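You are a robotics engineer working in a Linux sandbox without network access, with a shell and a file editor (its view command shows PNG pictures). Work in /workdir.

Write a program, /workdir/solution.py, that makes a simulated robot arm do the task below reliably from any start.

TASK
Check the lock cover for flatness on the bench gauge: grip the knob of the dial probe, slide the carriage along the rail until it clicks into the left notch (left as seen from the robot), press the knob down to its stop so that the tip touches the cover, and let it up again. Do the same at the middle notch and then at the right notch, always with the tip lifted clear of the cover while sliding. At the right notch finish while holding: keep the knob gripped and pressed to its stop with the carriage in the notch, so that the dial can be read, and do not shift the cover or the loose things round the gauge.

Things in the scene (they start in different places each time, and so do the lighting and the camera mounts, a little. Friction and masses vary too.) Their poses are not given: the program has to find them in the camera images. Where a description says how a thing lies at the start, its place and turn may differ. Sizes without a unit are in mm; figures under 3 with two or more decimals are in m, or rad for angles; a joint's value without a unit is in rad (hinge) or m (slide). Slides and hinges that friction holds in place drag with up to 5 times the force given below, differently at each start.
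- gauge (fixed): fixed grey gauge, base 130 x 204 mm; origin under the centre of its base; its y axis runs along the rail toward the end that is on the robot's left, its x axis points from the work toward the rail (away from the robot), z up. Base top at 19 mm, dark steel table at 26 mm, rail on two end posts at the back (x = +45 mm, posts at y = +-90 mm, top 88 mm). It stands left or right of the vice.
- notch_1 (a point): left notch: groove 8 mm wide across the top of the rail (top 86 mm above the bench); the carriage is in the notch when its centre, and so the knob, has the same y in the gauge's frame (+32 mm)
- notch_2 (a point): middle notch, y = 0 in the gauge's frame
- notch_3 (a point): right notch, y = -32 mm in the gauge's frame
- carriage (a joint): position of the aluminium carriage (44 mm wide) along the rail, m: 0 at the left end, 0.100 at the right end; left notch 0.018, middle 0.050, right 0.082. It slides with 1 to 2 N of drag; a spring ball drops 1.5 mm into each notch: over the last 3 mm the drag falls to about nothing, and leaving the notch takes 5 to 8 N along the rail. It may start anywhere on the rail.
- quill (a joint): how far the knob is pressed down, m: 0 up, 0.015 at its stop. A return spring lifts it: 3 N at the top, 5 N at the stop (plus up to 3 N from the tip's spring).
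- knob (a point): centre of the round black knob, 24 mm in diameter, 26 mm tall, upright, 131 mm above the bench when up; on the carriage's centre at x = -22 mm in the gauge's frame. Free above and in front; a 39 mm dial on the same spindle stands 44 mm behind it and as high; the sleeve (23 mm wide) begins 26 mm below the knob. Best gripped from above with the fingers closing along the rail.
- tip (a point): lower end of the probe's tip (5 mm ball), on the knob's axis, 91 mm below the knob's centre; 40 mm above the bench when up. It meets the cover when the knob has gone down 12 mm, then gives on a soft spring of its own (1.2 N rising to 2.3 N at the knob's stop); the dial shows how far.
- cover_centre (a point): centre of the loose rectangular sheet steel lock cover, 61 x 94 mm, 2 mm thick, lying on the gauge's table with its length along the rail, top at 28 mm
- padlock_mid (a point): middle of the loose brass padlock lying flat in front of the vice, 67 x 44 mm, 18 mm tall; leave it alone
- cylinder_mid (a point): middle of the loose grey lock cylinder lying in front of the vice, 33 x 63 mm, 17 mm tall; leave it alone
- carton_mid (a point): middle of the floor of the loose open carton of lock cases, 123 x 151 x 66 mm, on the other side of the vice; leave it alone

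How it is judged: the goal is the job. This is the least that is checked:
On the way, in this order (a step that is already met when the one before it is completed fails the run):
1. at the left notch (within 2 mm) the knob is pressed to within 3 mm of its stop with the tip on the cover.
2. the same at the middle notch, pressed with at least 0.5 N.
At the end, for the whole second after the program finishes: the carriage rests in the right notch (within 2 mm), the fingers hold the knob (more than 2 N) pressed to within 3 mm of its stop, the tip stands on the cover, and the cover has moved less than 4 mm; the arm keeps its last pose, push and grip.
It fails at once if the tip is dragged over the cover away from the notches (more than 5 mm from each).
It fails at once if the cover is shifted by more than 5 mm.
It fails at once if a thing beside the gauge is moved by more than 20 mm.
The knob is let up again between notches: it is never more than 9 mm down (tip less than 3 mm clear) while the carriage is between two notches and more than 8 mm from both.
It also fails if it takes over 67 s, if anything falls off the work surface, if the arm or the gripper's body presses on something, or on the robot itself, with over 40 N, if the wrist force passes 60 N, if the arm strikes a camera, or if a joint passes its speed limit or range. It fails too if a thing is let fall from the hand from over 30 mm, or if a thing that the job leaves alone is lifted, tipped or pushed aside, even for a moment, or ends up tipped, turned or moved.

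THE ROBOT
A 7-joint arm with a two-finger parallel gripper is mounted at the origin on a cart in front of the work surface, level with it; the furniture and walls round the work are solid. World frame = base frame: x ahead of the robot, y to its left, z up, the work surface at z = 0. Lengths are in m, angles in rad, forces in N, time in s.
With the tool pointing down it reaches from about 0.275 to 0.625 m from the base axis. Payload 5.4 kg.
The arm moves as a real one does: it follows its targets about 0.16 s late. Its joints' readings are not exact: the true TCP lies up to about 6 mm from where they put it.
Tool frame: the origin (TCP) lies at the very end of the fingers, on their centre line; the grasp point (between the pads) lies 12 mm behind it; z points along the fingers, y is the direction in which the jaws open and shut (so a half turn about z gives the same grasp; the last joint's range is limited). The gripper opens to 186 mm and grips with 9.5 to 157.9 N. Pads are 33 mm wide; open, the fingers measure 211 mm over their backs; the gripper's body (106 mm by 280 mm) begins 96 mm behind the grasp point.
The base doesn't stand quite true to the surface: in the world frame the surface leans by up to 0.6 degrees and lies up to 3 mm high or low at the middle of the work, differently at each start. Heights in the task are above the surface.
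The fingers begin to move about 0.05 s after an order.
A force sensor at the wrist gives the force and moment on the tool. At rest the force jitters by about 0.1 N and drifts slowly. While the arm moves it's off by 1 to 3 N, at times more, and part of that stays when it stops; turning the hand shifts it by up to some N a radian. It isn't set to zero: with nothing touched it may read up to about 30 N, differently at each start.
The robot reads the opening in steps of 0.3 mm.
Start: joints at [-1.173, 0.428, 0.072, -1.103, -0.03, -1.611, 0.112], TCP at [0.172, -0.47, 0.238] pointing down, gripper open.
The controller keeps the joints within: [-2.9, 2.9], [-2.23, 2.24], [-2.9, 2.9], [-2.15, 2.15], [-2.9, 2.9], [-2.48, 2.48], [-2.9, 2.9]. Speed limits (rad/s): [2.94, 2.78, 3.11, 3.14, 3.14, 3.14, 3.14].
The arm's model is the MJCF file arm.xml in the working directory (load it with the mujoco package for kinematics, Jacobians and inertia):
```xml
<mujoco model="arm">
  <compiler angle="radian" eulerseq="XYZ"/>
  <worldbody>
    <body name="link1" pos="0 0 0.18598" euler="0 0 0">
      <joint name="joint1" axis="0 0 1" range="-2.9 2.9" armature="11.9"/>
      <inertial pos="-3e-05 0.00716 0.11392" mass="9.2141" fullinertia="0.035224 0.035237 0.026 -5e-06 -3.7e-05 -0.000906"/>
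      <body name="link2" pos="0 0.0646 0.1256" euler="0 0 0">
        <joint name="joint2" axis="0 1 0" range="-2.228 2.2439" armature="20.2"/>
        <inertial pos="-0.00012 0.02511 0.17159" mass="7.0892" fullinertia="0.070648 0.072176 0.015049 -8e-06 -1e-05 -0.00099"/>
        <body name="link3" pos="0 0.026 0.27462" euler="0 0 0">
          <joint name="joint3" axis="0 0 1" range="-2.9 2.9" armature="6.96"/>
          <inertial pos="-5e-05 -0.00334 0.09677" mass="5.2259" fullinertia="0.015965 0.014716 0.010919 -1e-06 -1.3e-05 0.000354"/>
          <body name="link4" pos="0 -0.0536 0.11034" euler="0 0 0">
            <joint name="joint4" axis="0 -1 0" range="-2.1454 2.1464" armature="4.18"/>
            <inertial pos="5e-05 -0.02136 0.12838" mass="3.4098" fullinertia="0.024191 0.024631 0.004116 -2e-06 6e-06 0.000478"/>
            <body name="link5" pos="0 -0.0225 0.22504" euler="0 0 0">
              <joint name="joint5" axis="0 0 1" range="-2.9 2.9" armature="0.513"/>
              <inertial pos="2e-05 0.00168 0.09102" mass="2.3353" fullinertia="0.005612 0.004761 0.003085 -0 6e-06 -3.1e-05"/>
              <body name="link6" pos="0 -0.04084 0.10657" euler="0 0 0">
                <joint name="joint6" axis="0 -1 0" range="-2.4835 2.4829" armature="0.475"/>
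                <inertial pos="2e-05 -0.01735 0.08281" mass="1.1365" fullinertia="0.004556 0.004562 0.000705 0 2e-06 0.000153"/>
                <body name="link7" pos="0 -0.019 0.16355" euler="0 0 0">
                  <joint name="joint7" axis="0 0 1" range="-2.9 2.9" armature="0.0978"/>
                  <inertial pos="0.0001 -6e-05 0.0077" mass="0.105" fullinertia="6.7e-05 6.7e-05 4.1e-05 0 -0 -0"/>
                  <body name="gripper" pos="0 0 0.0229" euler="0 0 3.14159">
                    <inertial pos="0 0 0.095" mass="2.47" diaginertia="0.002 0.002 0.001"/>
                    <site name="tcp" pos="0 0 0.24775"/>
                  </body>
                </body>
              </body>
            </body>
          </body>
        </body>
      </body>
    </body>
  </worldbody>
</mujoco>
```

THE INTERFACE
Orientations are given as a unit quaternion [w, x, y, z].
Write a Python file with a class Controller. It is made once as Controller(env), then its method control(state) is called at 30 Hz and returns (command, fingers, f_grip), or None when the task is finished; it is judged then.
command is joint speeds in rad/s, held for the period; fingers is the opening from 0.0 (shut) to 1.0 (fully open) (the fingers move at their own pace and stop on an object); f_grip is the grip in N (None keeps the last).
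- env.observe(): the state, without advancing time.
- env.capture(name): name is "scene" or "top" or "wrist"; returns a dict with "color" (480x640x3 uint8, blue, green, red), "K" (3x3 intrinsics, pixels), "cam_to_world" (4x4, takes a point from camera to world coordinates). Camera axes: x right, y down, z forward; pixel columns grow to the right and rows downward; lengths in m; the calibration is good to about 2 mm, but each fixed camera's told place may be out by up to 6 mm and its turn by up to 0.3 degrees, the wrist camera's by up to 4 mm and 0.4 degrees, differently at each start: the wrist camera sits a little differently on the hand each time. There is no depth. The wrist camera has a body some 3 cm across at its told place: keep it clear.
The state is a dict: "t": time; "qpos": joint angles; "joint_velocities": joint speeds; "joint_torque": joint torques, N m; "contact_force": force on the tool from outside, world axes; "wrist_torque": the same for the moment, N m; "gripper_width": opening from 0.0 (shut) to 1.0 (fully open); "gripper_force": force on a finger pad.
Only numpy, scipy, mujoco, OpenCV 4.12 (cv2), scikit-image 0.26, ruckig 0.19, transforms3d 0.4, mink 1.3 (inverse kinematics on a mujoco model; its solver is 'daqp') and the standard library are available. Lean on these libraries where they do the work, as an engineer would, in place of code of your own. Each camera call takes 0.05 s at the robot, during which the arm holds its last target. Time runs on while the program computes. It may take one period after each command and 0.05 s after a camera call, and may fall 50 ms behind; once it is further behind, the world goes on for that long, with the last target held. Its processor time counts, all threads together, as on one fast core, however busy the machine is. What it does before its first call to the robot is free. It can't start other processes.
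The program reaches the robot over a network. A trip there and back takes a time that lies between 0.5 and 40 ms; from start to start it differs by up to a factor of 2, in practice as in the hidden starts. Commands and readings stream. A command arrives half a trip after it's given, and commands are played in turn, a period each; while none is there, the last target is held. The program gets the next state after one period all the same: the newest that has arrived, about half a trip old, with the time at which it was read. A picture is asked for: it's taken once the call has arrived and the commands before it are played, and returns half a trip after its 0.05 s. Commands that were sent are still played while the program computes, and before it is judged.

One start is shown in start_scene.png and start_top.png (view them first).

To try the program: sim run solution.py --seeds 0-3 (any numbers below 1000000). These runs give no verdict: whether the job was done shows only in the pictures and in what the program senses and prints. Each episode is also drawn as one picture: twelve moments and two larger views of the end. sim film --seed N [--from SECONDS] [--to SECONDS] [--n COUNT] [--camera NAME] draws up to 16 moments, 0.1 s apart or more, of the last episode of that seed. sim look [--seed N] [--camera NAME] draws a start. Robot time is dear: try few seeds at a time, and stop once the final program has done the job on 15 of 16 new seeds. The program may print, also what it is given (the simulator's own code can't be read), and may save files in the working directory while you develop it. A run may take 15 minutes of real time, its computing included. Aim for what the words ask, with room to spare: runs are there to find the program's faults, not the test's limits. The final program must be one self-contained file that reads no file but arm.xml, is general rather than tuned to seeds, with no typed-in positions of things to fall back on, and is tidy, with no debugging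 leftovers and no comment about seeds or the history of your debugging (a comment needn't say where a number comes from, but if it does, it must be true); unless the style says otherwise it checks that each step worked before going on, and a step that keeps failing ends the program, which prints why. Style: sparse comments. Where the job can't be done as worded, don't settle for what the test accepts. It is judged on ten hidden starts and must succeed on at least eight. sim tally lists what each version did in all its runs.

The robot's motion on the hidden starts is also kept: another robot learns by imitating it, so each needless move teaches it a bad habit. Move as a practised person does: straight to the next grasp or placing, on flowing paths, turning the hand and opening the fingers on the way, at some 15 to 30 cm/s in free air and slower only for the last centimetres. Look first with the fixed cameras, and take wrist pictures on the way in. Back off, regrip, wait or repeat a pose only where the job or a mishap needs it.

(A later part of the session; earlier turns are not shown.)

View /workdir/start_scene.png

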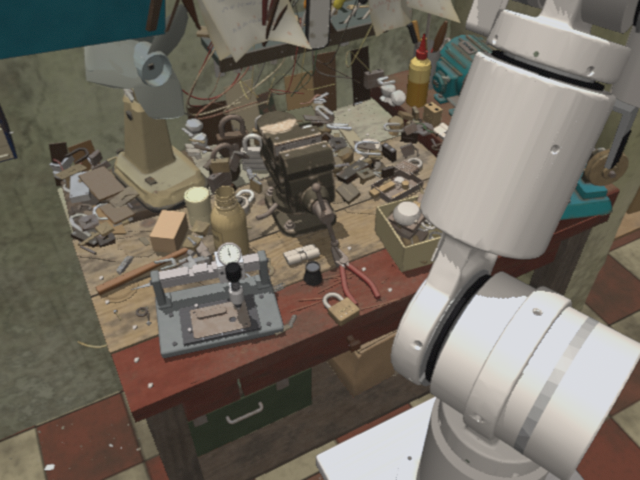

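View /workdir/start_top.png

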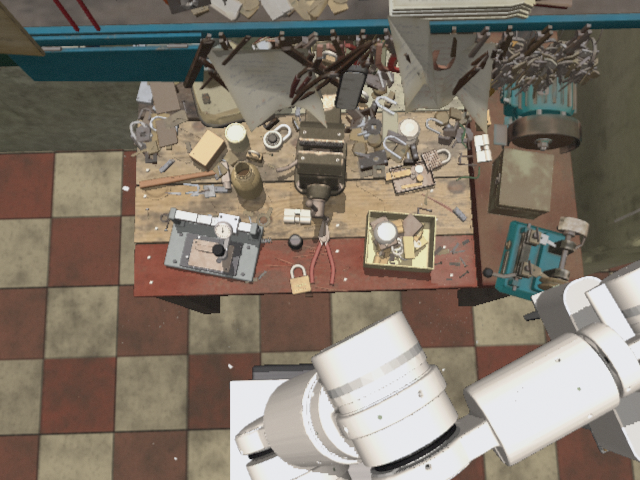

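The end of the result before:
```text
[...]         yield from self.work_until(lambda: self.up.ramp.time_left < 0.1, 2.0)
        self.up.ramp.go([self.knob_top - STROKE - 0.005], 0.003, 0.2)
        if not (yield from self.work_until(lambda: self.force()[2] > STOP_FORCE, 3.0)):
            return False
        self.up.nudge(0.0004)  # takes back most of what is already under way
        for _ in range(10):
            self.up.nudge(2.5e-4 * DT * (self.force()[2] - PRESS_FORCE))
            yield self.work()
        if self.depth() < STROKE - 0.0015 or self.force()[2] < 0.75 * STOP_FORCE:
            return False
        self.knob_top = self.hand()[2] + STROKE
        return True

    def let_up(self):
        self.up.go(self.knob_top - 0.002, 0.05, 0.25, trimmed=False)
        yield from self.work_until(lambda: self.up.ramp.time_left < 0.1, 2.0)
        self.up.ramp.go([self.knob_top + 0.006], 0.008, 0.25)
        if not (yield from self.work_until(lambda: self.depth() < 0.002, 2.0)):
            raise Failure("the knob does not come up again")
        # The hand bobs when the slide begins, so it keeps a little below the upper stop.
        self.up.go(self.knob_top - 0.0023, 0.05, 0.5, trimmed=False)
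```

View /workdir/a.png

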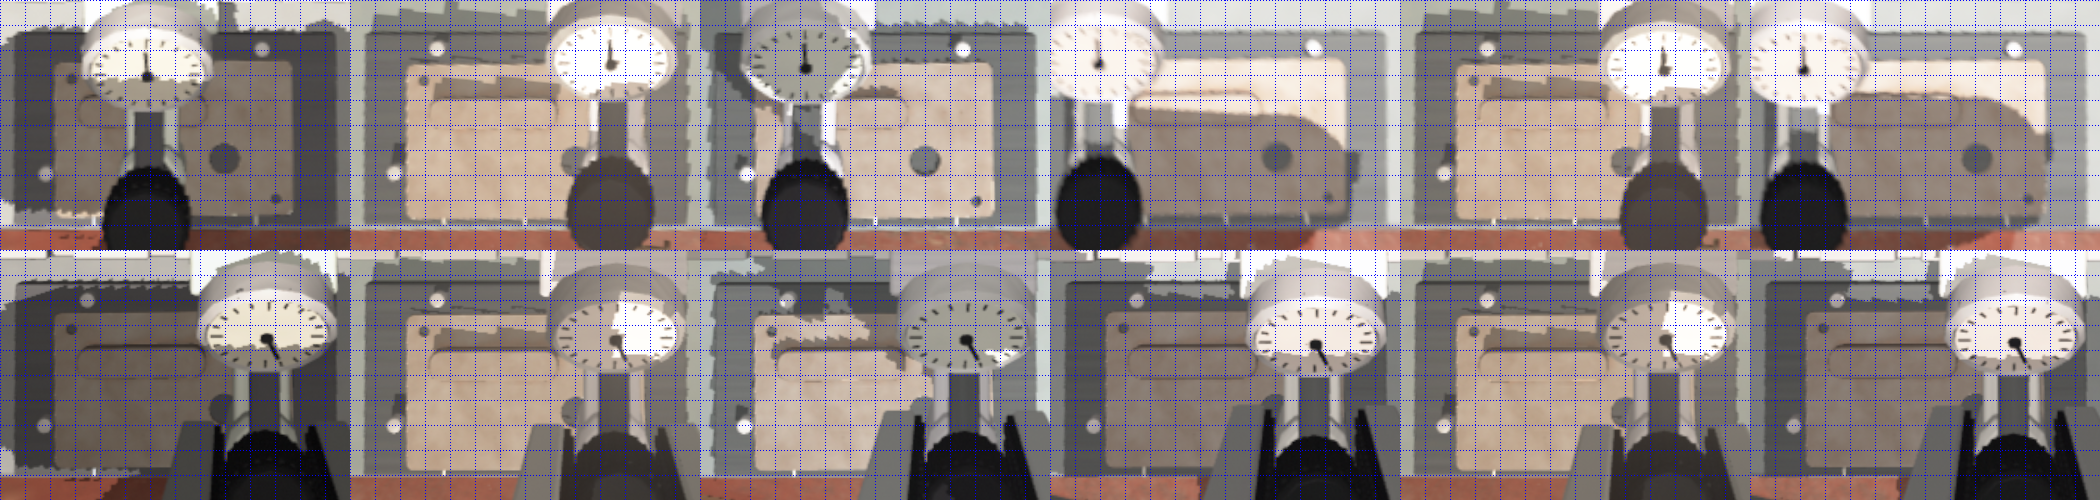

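```bash
cd /workdir; sim run solution.py --seeds 1000-1007
```

```text
seed 1000: ran (16.37 s, 0.06 s of it while the program computed)
  peaks (forces smoothed over 0.04 s; joint_speed as a share of its limit): {'wrist_N': 24.04, 'joint_speed': 0.25}
  printed:
    Pressed with 21 N, -0.8 mm from the left notch
    Pressed with 22 N, -0.0 mm from the middle notch
    Pressed with 22 N, -0.4 mm from the right notch
    Done: holding the knob at its stop in the right notch
seed 1001: ran (18.36 s, 0.08 s of it while the program computed)
  peaks (forces smoothed over 0.04 s; joint_speed as a share of its limit): {'wrist_N': 26.88, 'joint_speed': 0.3}
  printed:
    Pressed with 18 N, -0.3 mm from the left notch
    Pressed with 24 N, +0.2 mm from the middle notch
    Pressed with 22 N, +0.1 mm from the right notch
    Done: holding the knob at its stop in the right notch
seed 1002: ran (18.19 s, 0.06 s of it while the program computed)
  peaks (forces smoothed over 0.04 s; joint_speed as a share of its limit): {'wrist_N': 27.3, 'joint_speed': 0.28}
  printed:
    Pressed with 21 N, +0.5 mm from the left notch
    Pressed with 24 N, +0.1 mm from the middle notch
    Pressed with 24 N, +0.0 mm from the right notch
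    Done: holding the knob at its stop in the right notch
seed 1003: ran (17.13 s, 0.07 s of it while the program computed)
  peaks (forces smoothed over 0.04 s; joint_speed as a share of its limit): {'wrist_N': 29.35, 'joint_speed': 0.19}
  printed:
    Pressed with 27 N, +1.3 mm from the left notch
    Pressed with 23 N, -0.3 mm from the middle notch
    Pressed with 22 N, -0.6 mm from the right notch
    Done: holding the knob at its stop in the right notch
seed 1004: ran (18.76 s, 0.07 s of it while the program computed)
  peaks (forces smoothed over 0.04 s; joint_speed as a share of its limit): {'wrist_N': 25.23, 'joint_speed': 0.29}
  printed:
    Pressed with 21 N, +0.3 mm from the left notch
    Pressed with 20 N, -0.9 mm from the middle notch
    Pressed with 23 N, +0.0 mm from the right notch
    Done: holding the knob at its stop in the right notch
seed 1005: ran (18.21 s, 0.06 s of it while the program computed)
  peaks (forces smoothed over 0.04 s; joint_speed as a share of its limit): {'wrist_N': 23.44, 'joint_speed': 0.3}
  printed:
    Pressed with 23 N, +0.6 mm from the left notch
    Pressed with 20 N, +0.0 mm from the middle notch
    Pressed with 21 N, +0.2 mm from the right notch
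    Done: holding the knob at its stop in the right notch
seed 1006: ran (17.04 s, 0.07 s of it while the program computed)
  peaks (forces smoothed over 0.04 s; joint_speed as a share of its limit): {'wrist_N': 23.62, 'joint_speed': 0.2}
  printed:
    Pressed with 22 N, +0.8 mm from the left notch
    Pressed with 22 N, -0.2 mm from the middle notch
    Pressed with 22 N, -0.4 mm from the right notch
    Done: holding the knob at its stop in the right notch
seed 1007: ran (16.87 s, 0.08 s of it while the program computed)
  peaks (forces smoothed over 0.04 s; joint_speed as a share of its limit): {'wrist_N': 22.21, 'joint_speed': 0.22}
  printed:
    Pressed with 18 N, +0.3 mm from the left notch
    Pressed with 21 N, -0.3 mm from the middle notch
    Pressed with 20 N, -0.2 mm from the right notch
    Done: holding the knob at its stop in the right notch
seed 1000 drawn, picture: /workdir/pics/film_26_1000.png
seed 1001 drawn, picture: /workdir/pics/film_26_1001.png
seed 1002 drawn, picture: /workdir/pics/film_26_1002.png
seed 1003 drawn, picture: /workdir/pics/film_26_1003.png
seed 1004 drawn, picture: /workdir/pics/film_26_1004.png
seed 1005 drawn, picture: /workdir/pics/film_26_1005.png
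seed 1006 drawn, picture: /workdir/pics/film_26_1006.png
seed 1007 drawn, picture: /workdir/pics/film_26_1007.png
8 run
```

```bash
cd /workdir; sim run solution.py --seeds 1008-1015 | grep -v drawn; python - <<'E'
import cv2,glob,numpy as np
ims=[cv2.imread(sorted(glob.glob(f'pics/film_*_{s}.png'))[-1]) for s in range(1000,1016)]
w=[i[740:1020,60:540] for i in ims];t=[cv2.resize(i[775:1000,680:1120],(480,245)) for i in ims]
cv2.imwrite('a.png',np.vstack([np.hstack(w[i:i+4]) for i in range(0,16,4)]))
cv2.imwrite('b.png',np.vstack([np.hstack(t[i:i+4]) for i in range(0,16,4)]))
E
sim tally solution.py
```

View /workdir/a.png

View /workdir/b.png

```text
seed 1008: ran (18.4 s, 0.1 s of it while the program computed)
  peaks (forces smoothed over 0.04 s; joint_speed as a share of its limit): {'wrist_N': 25.65, 'joint_speed': 0.28}
  printed:
    Pressed with 20 N, +0.4 mm from the left notch
    Pressed with 22 N, -0.1 mm from the middle notch
    Pressed with 23 N, +0.2 mm from the right notch
    Done: holding the knob at its stop in the right notch
seed 1009: ran (16.93 s, 0.07 s of it while the program computed)
  peaks (forces smoothed over 0.04 s; joint_speed as a share of its limit): {'wrist_N': 24.04, 'joint_speed': 0.22}
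  printed:
    Pressed with 19 N, +0.5 mm from the left notch
    Pressed with 22 N, -0.7 mm from the middle notch
    Pressed with 22 N, -0.7 mm from the right notch
    Done: holding the knob at its stop in the right notch
seed 1010: ran (18.64 s, 0.09 s of it while the program computed)
  peaks (forces smoothed over 0.04 s; joint_speed as a share of its limit): {'wrist_N': 24.63, 'joint_speed': 0.28}
  printed:
    Pressed with 22 N, +0.4 mm from the left notch
    Pressed with 21 N, +0.0 mm from the middle notch
    Pressed with 23 N, +0.1 mm from the right notch
    Done: holding the knob at its stop in the right notch
seed 1011: ran (16.54 s, 0.07 s of it while the program computed)
  peaks (forces smoothed over 0.04 s; joint_speed as a share of its limit): {'wrist_N': 30.79, 'joint_speed': 0.19}
  printed:
    Pressed with 28 N, +1.4 mm from the left notch
    Pressed with 23 N, -0.3 mm from the middle notch
    Pressed with 29 N, -1.0 mm from the right notch
    Done: holding the knob at its stop in the right notch
seed 1012: ran (19.7 s, 0.06 s of it while the program computed)
  peaks (forces smoothed over 0.04 s; joint_speed as a share of its limit): {'wrist_N': 28.2, 'joint_speed': 0.28}
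  printed:
    Pressed with 20 N, +0.2 mm from the left notch
    Pressed with 26 N, +1.5 mm from the middle notch
    Pressed with 24 N, +0.2 mm from the right notch
    Done: holding the knob at its stop in the right notch
seed 1013: ran (18.19 s, 0.06 s of it while the program computed)
  peaks (forces smoothed over 0.04 s; joint_speed as a share of its limit): {'wrist_N': 24.72, 'joint_speed': 0.29}
  printed:
    Pressed with 23 N, +0.3 mm from the left notch
    Pressed with 20 N, +0.0 mm from the middle notch
    Pressed with 23 N, +0.1 mm from the right notch
    Done: holding the knob at its stop in the right notch
seed 1014: ran (18.34 s, 0.05 s of it while the program computed)
  peaks (forces smoothed over 0.04 s; joint_speed as a share of its limit): {'wrist_N': 25.84, 'joint_speed': 0.21}
  printed:
    Pressed with 21 N, -0.1 mm from the left notch
    Pressed with 22 N, -0.1 mm from the middle notch
    Pressed with 25 N, -0.6 mm from the right notch
    Done: holding the knob at its stop in the right notch
seed 1015: ran (17.0 s, 0.09 s of it while the program computed)
  peaks (forces smoothed over 0.04 s; joint_speed as a share of its limit): {'wrist_N': 22.3, 'joint_speed': 0.24}
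  printed:
    Pressed with 17 N, +0.3 mm from the left notch
    Pressed with 19 N, -0.2 mm from the middle notch
    Pressed with 21 N, -0.4 mm from the right notch
    Done: holding the knob at its stop in the right notch
8 run
version 1, grab.py: 2 runs, on seeds 0-1; peak wrist force 0 N, highest fall 0 mm, largest shift of a thing to be left alone 0 mm
version 2, probe.py: 2 runs, on seeds 0-1; peak wrist force 4 N, highest fall 0 mm, largest shift of a thing to be left alone 0 mm
version 3, dev.py: 2 runs, on seeds 2,6; peak wrist force 51 N, highest fall 0 mm, largest shift of a thing to be left alone 0 mm
version 4, dev.py: 5 runs, on seeds 2,6-8; peak wrist force 28 N, highest fall 0 mm, largest shift of a thing to be left alone 0 mm
version 5, dev.py: 7 runs, on seeds 111,116-117,125,134; peak wrist force 34 N, highest fall 0 mm, largest shift of a thing to be left alone 0 mm
version 6, solution.py as it stands: 16 runs, on seeds 1000-1015; peak wrist force 31 N, highest fall 0 mm, largest shift of a thing to be left alone 0 mm
```

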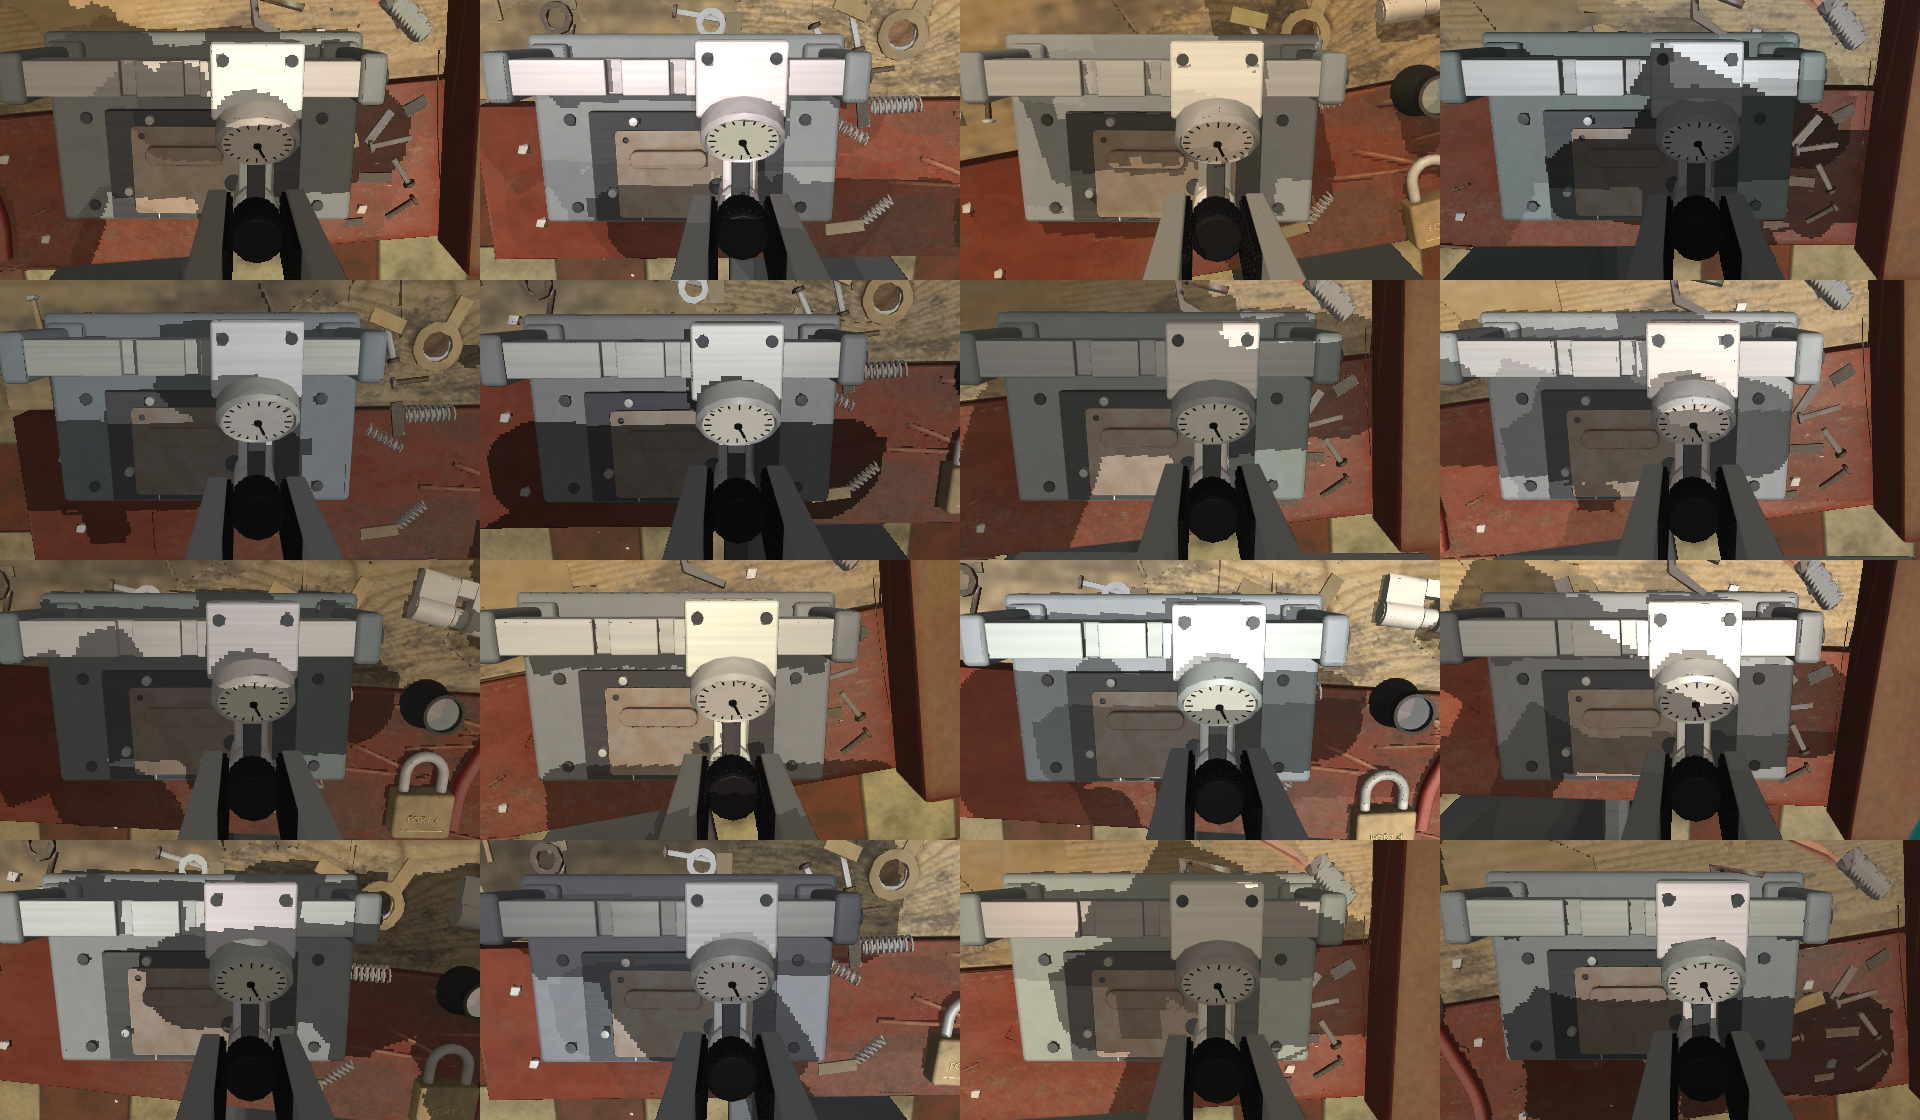

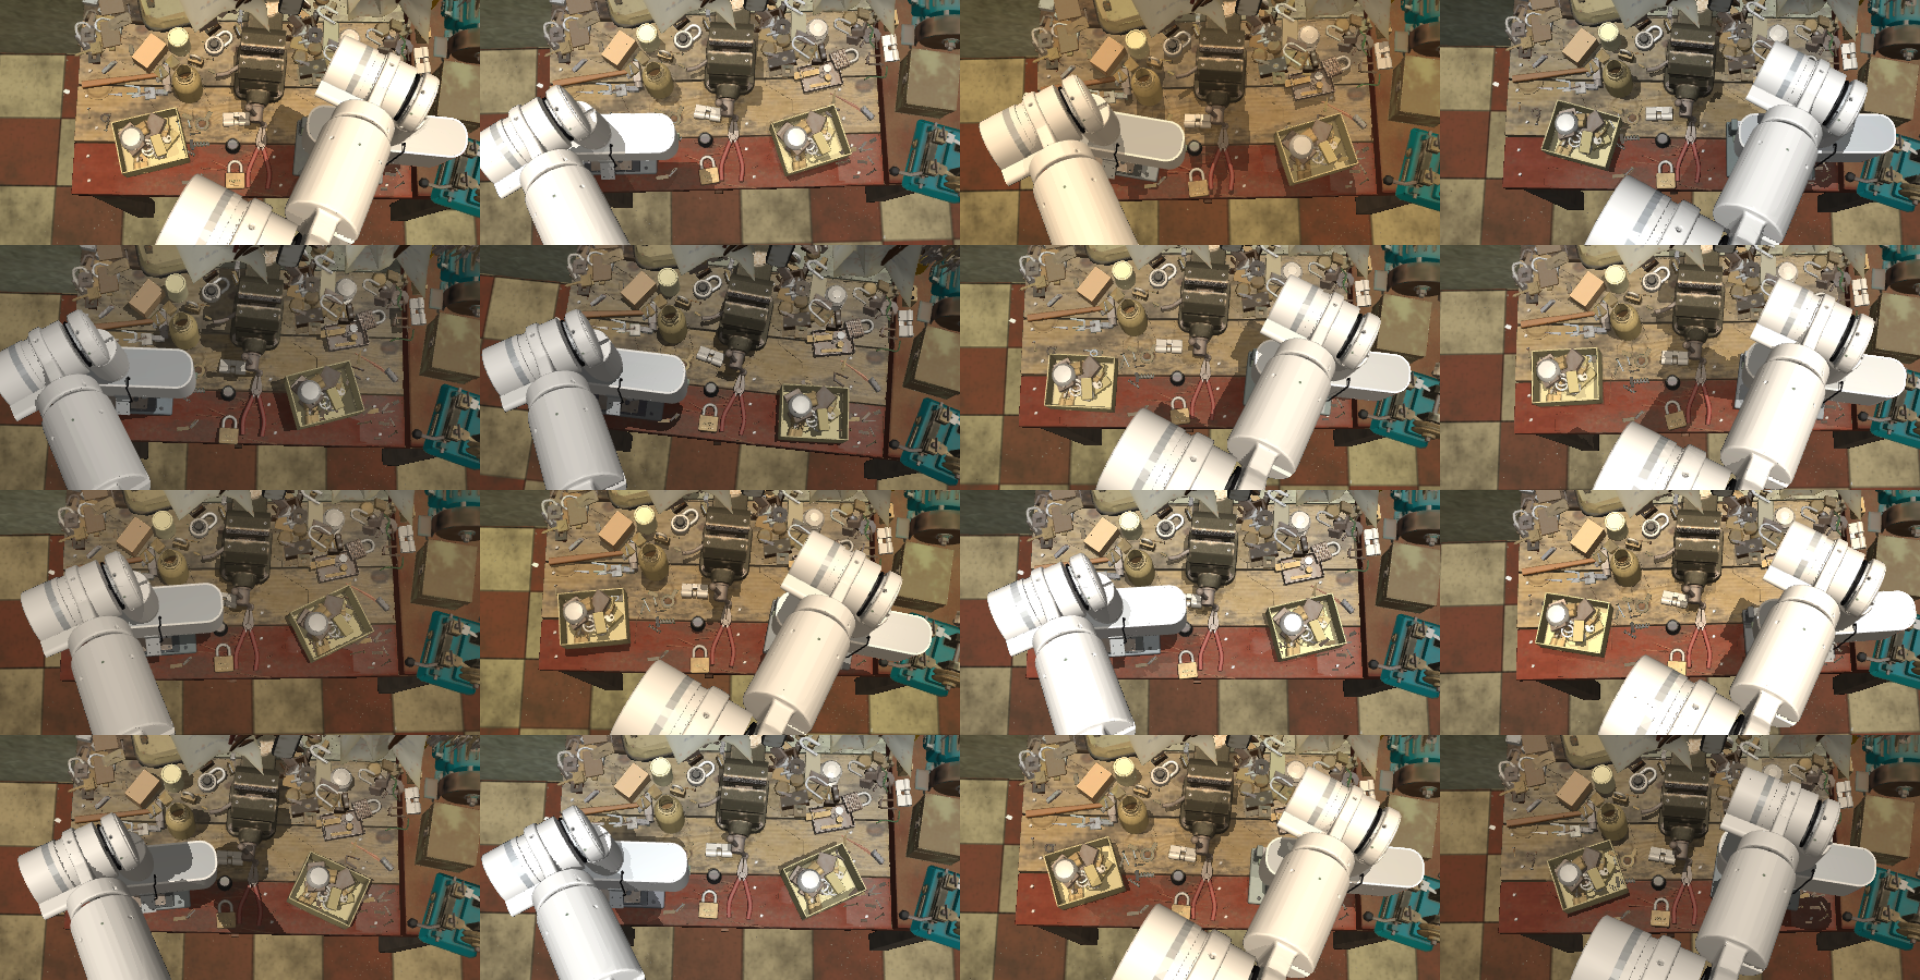

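```bash
cd /workdir; rm -rf d lk __pycache__ a.png b.png idd.pkl $(ls *.py | grep -v '^solution.py$'); ls
```

```text
arm.xml
pics
solution.py
start_scene.png
start_top.png
```

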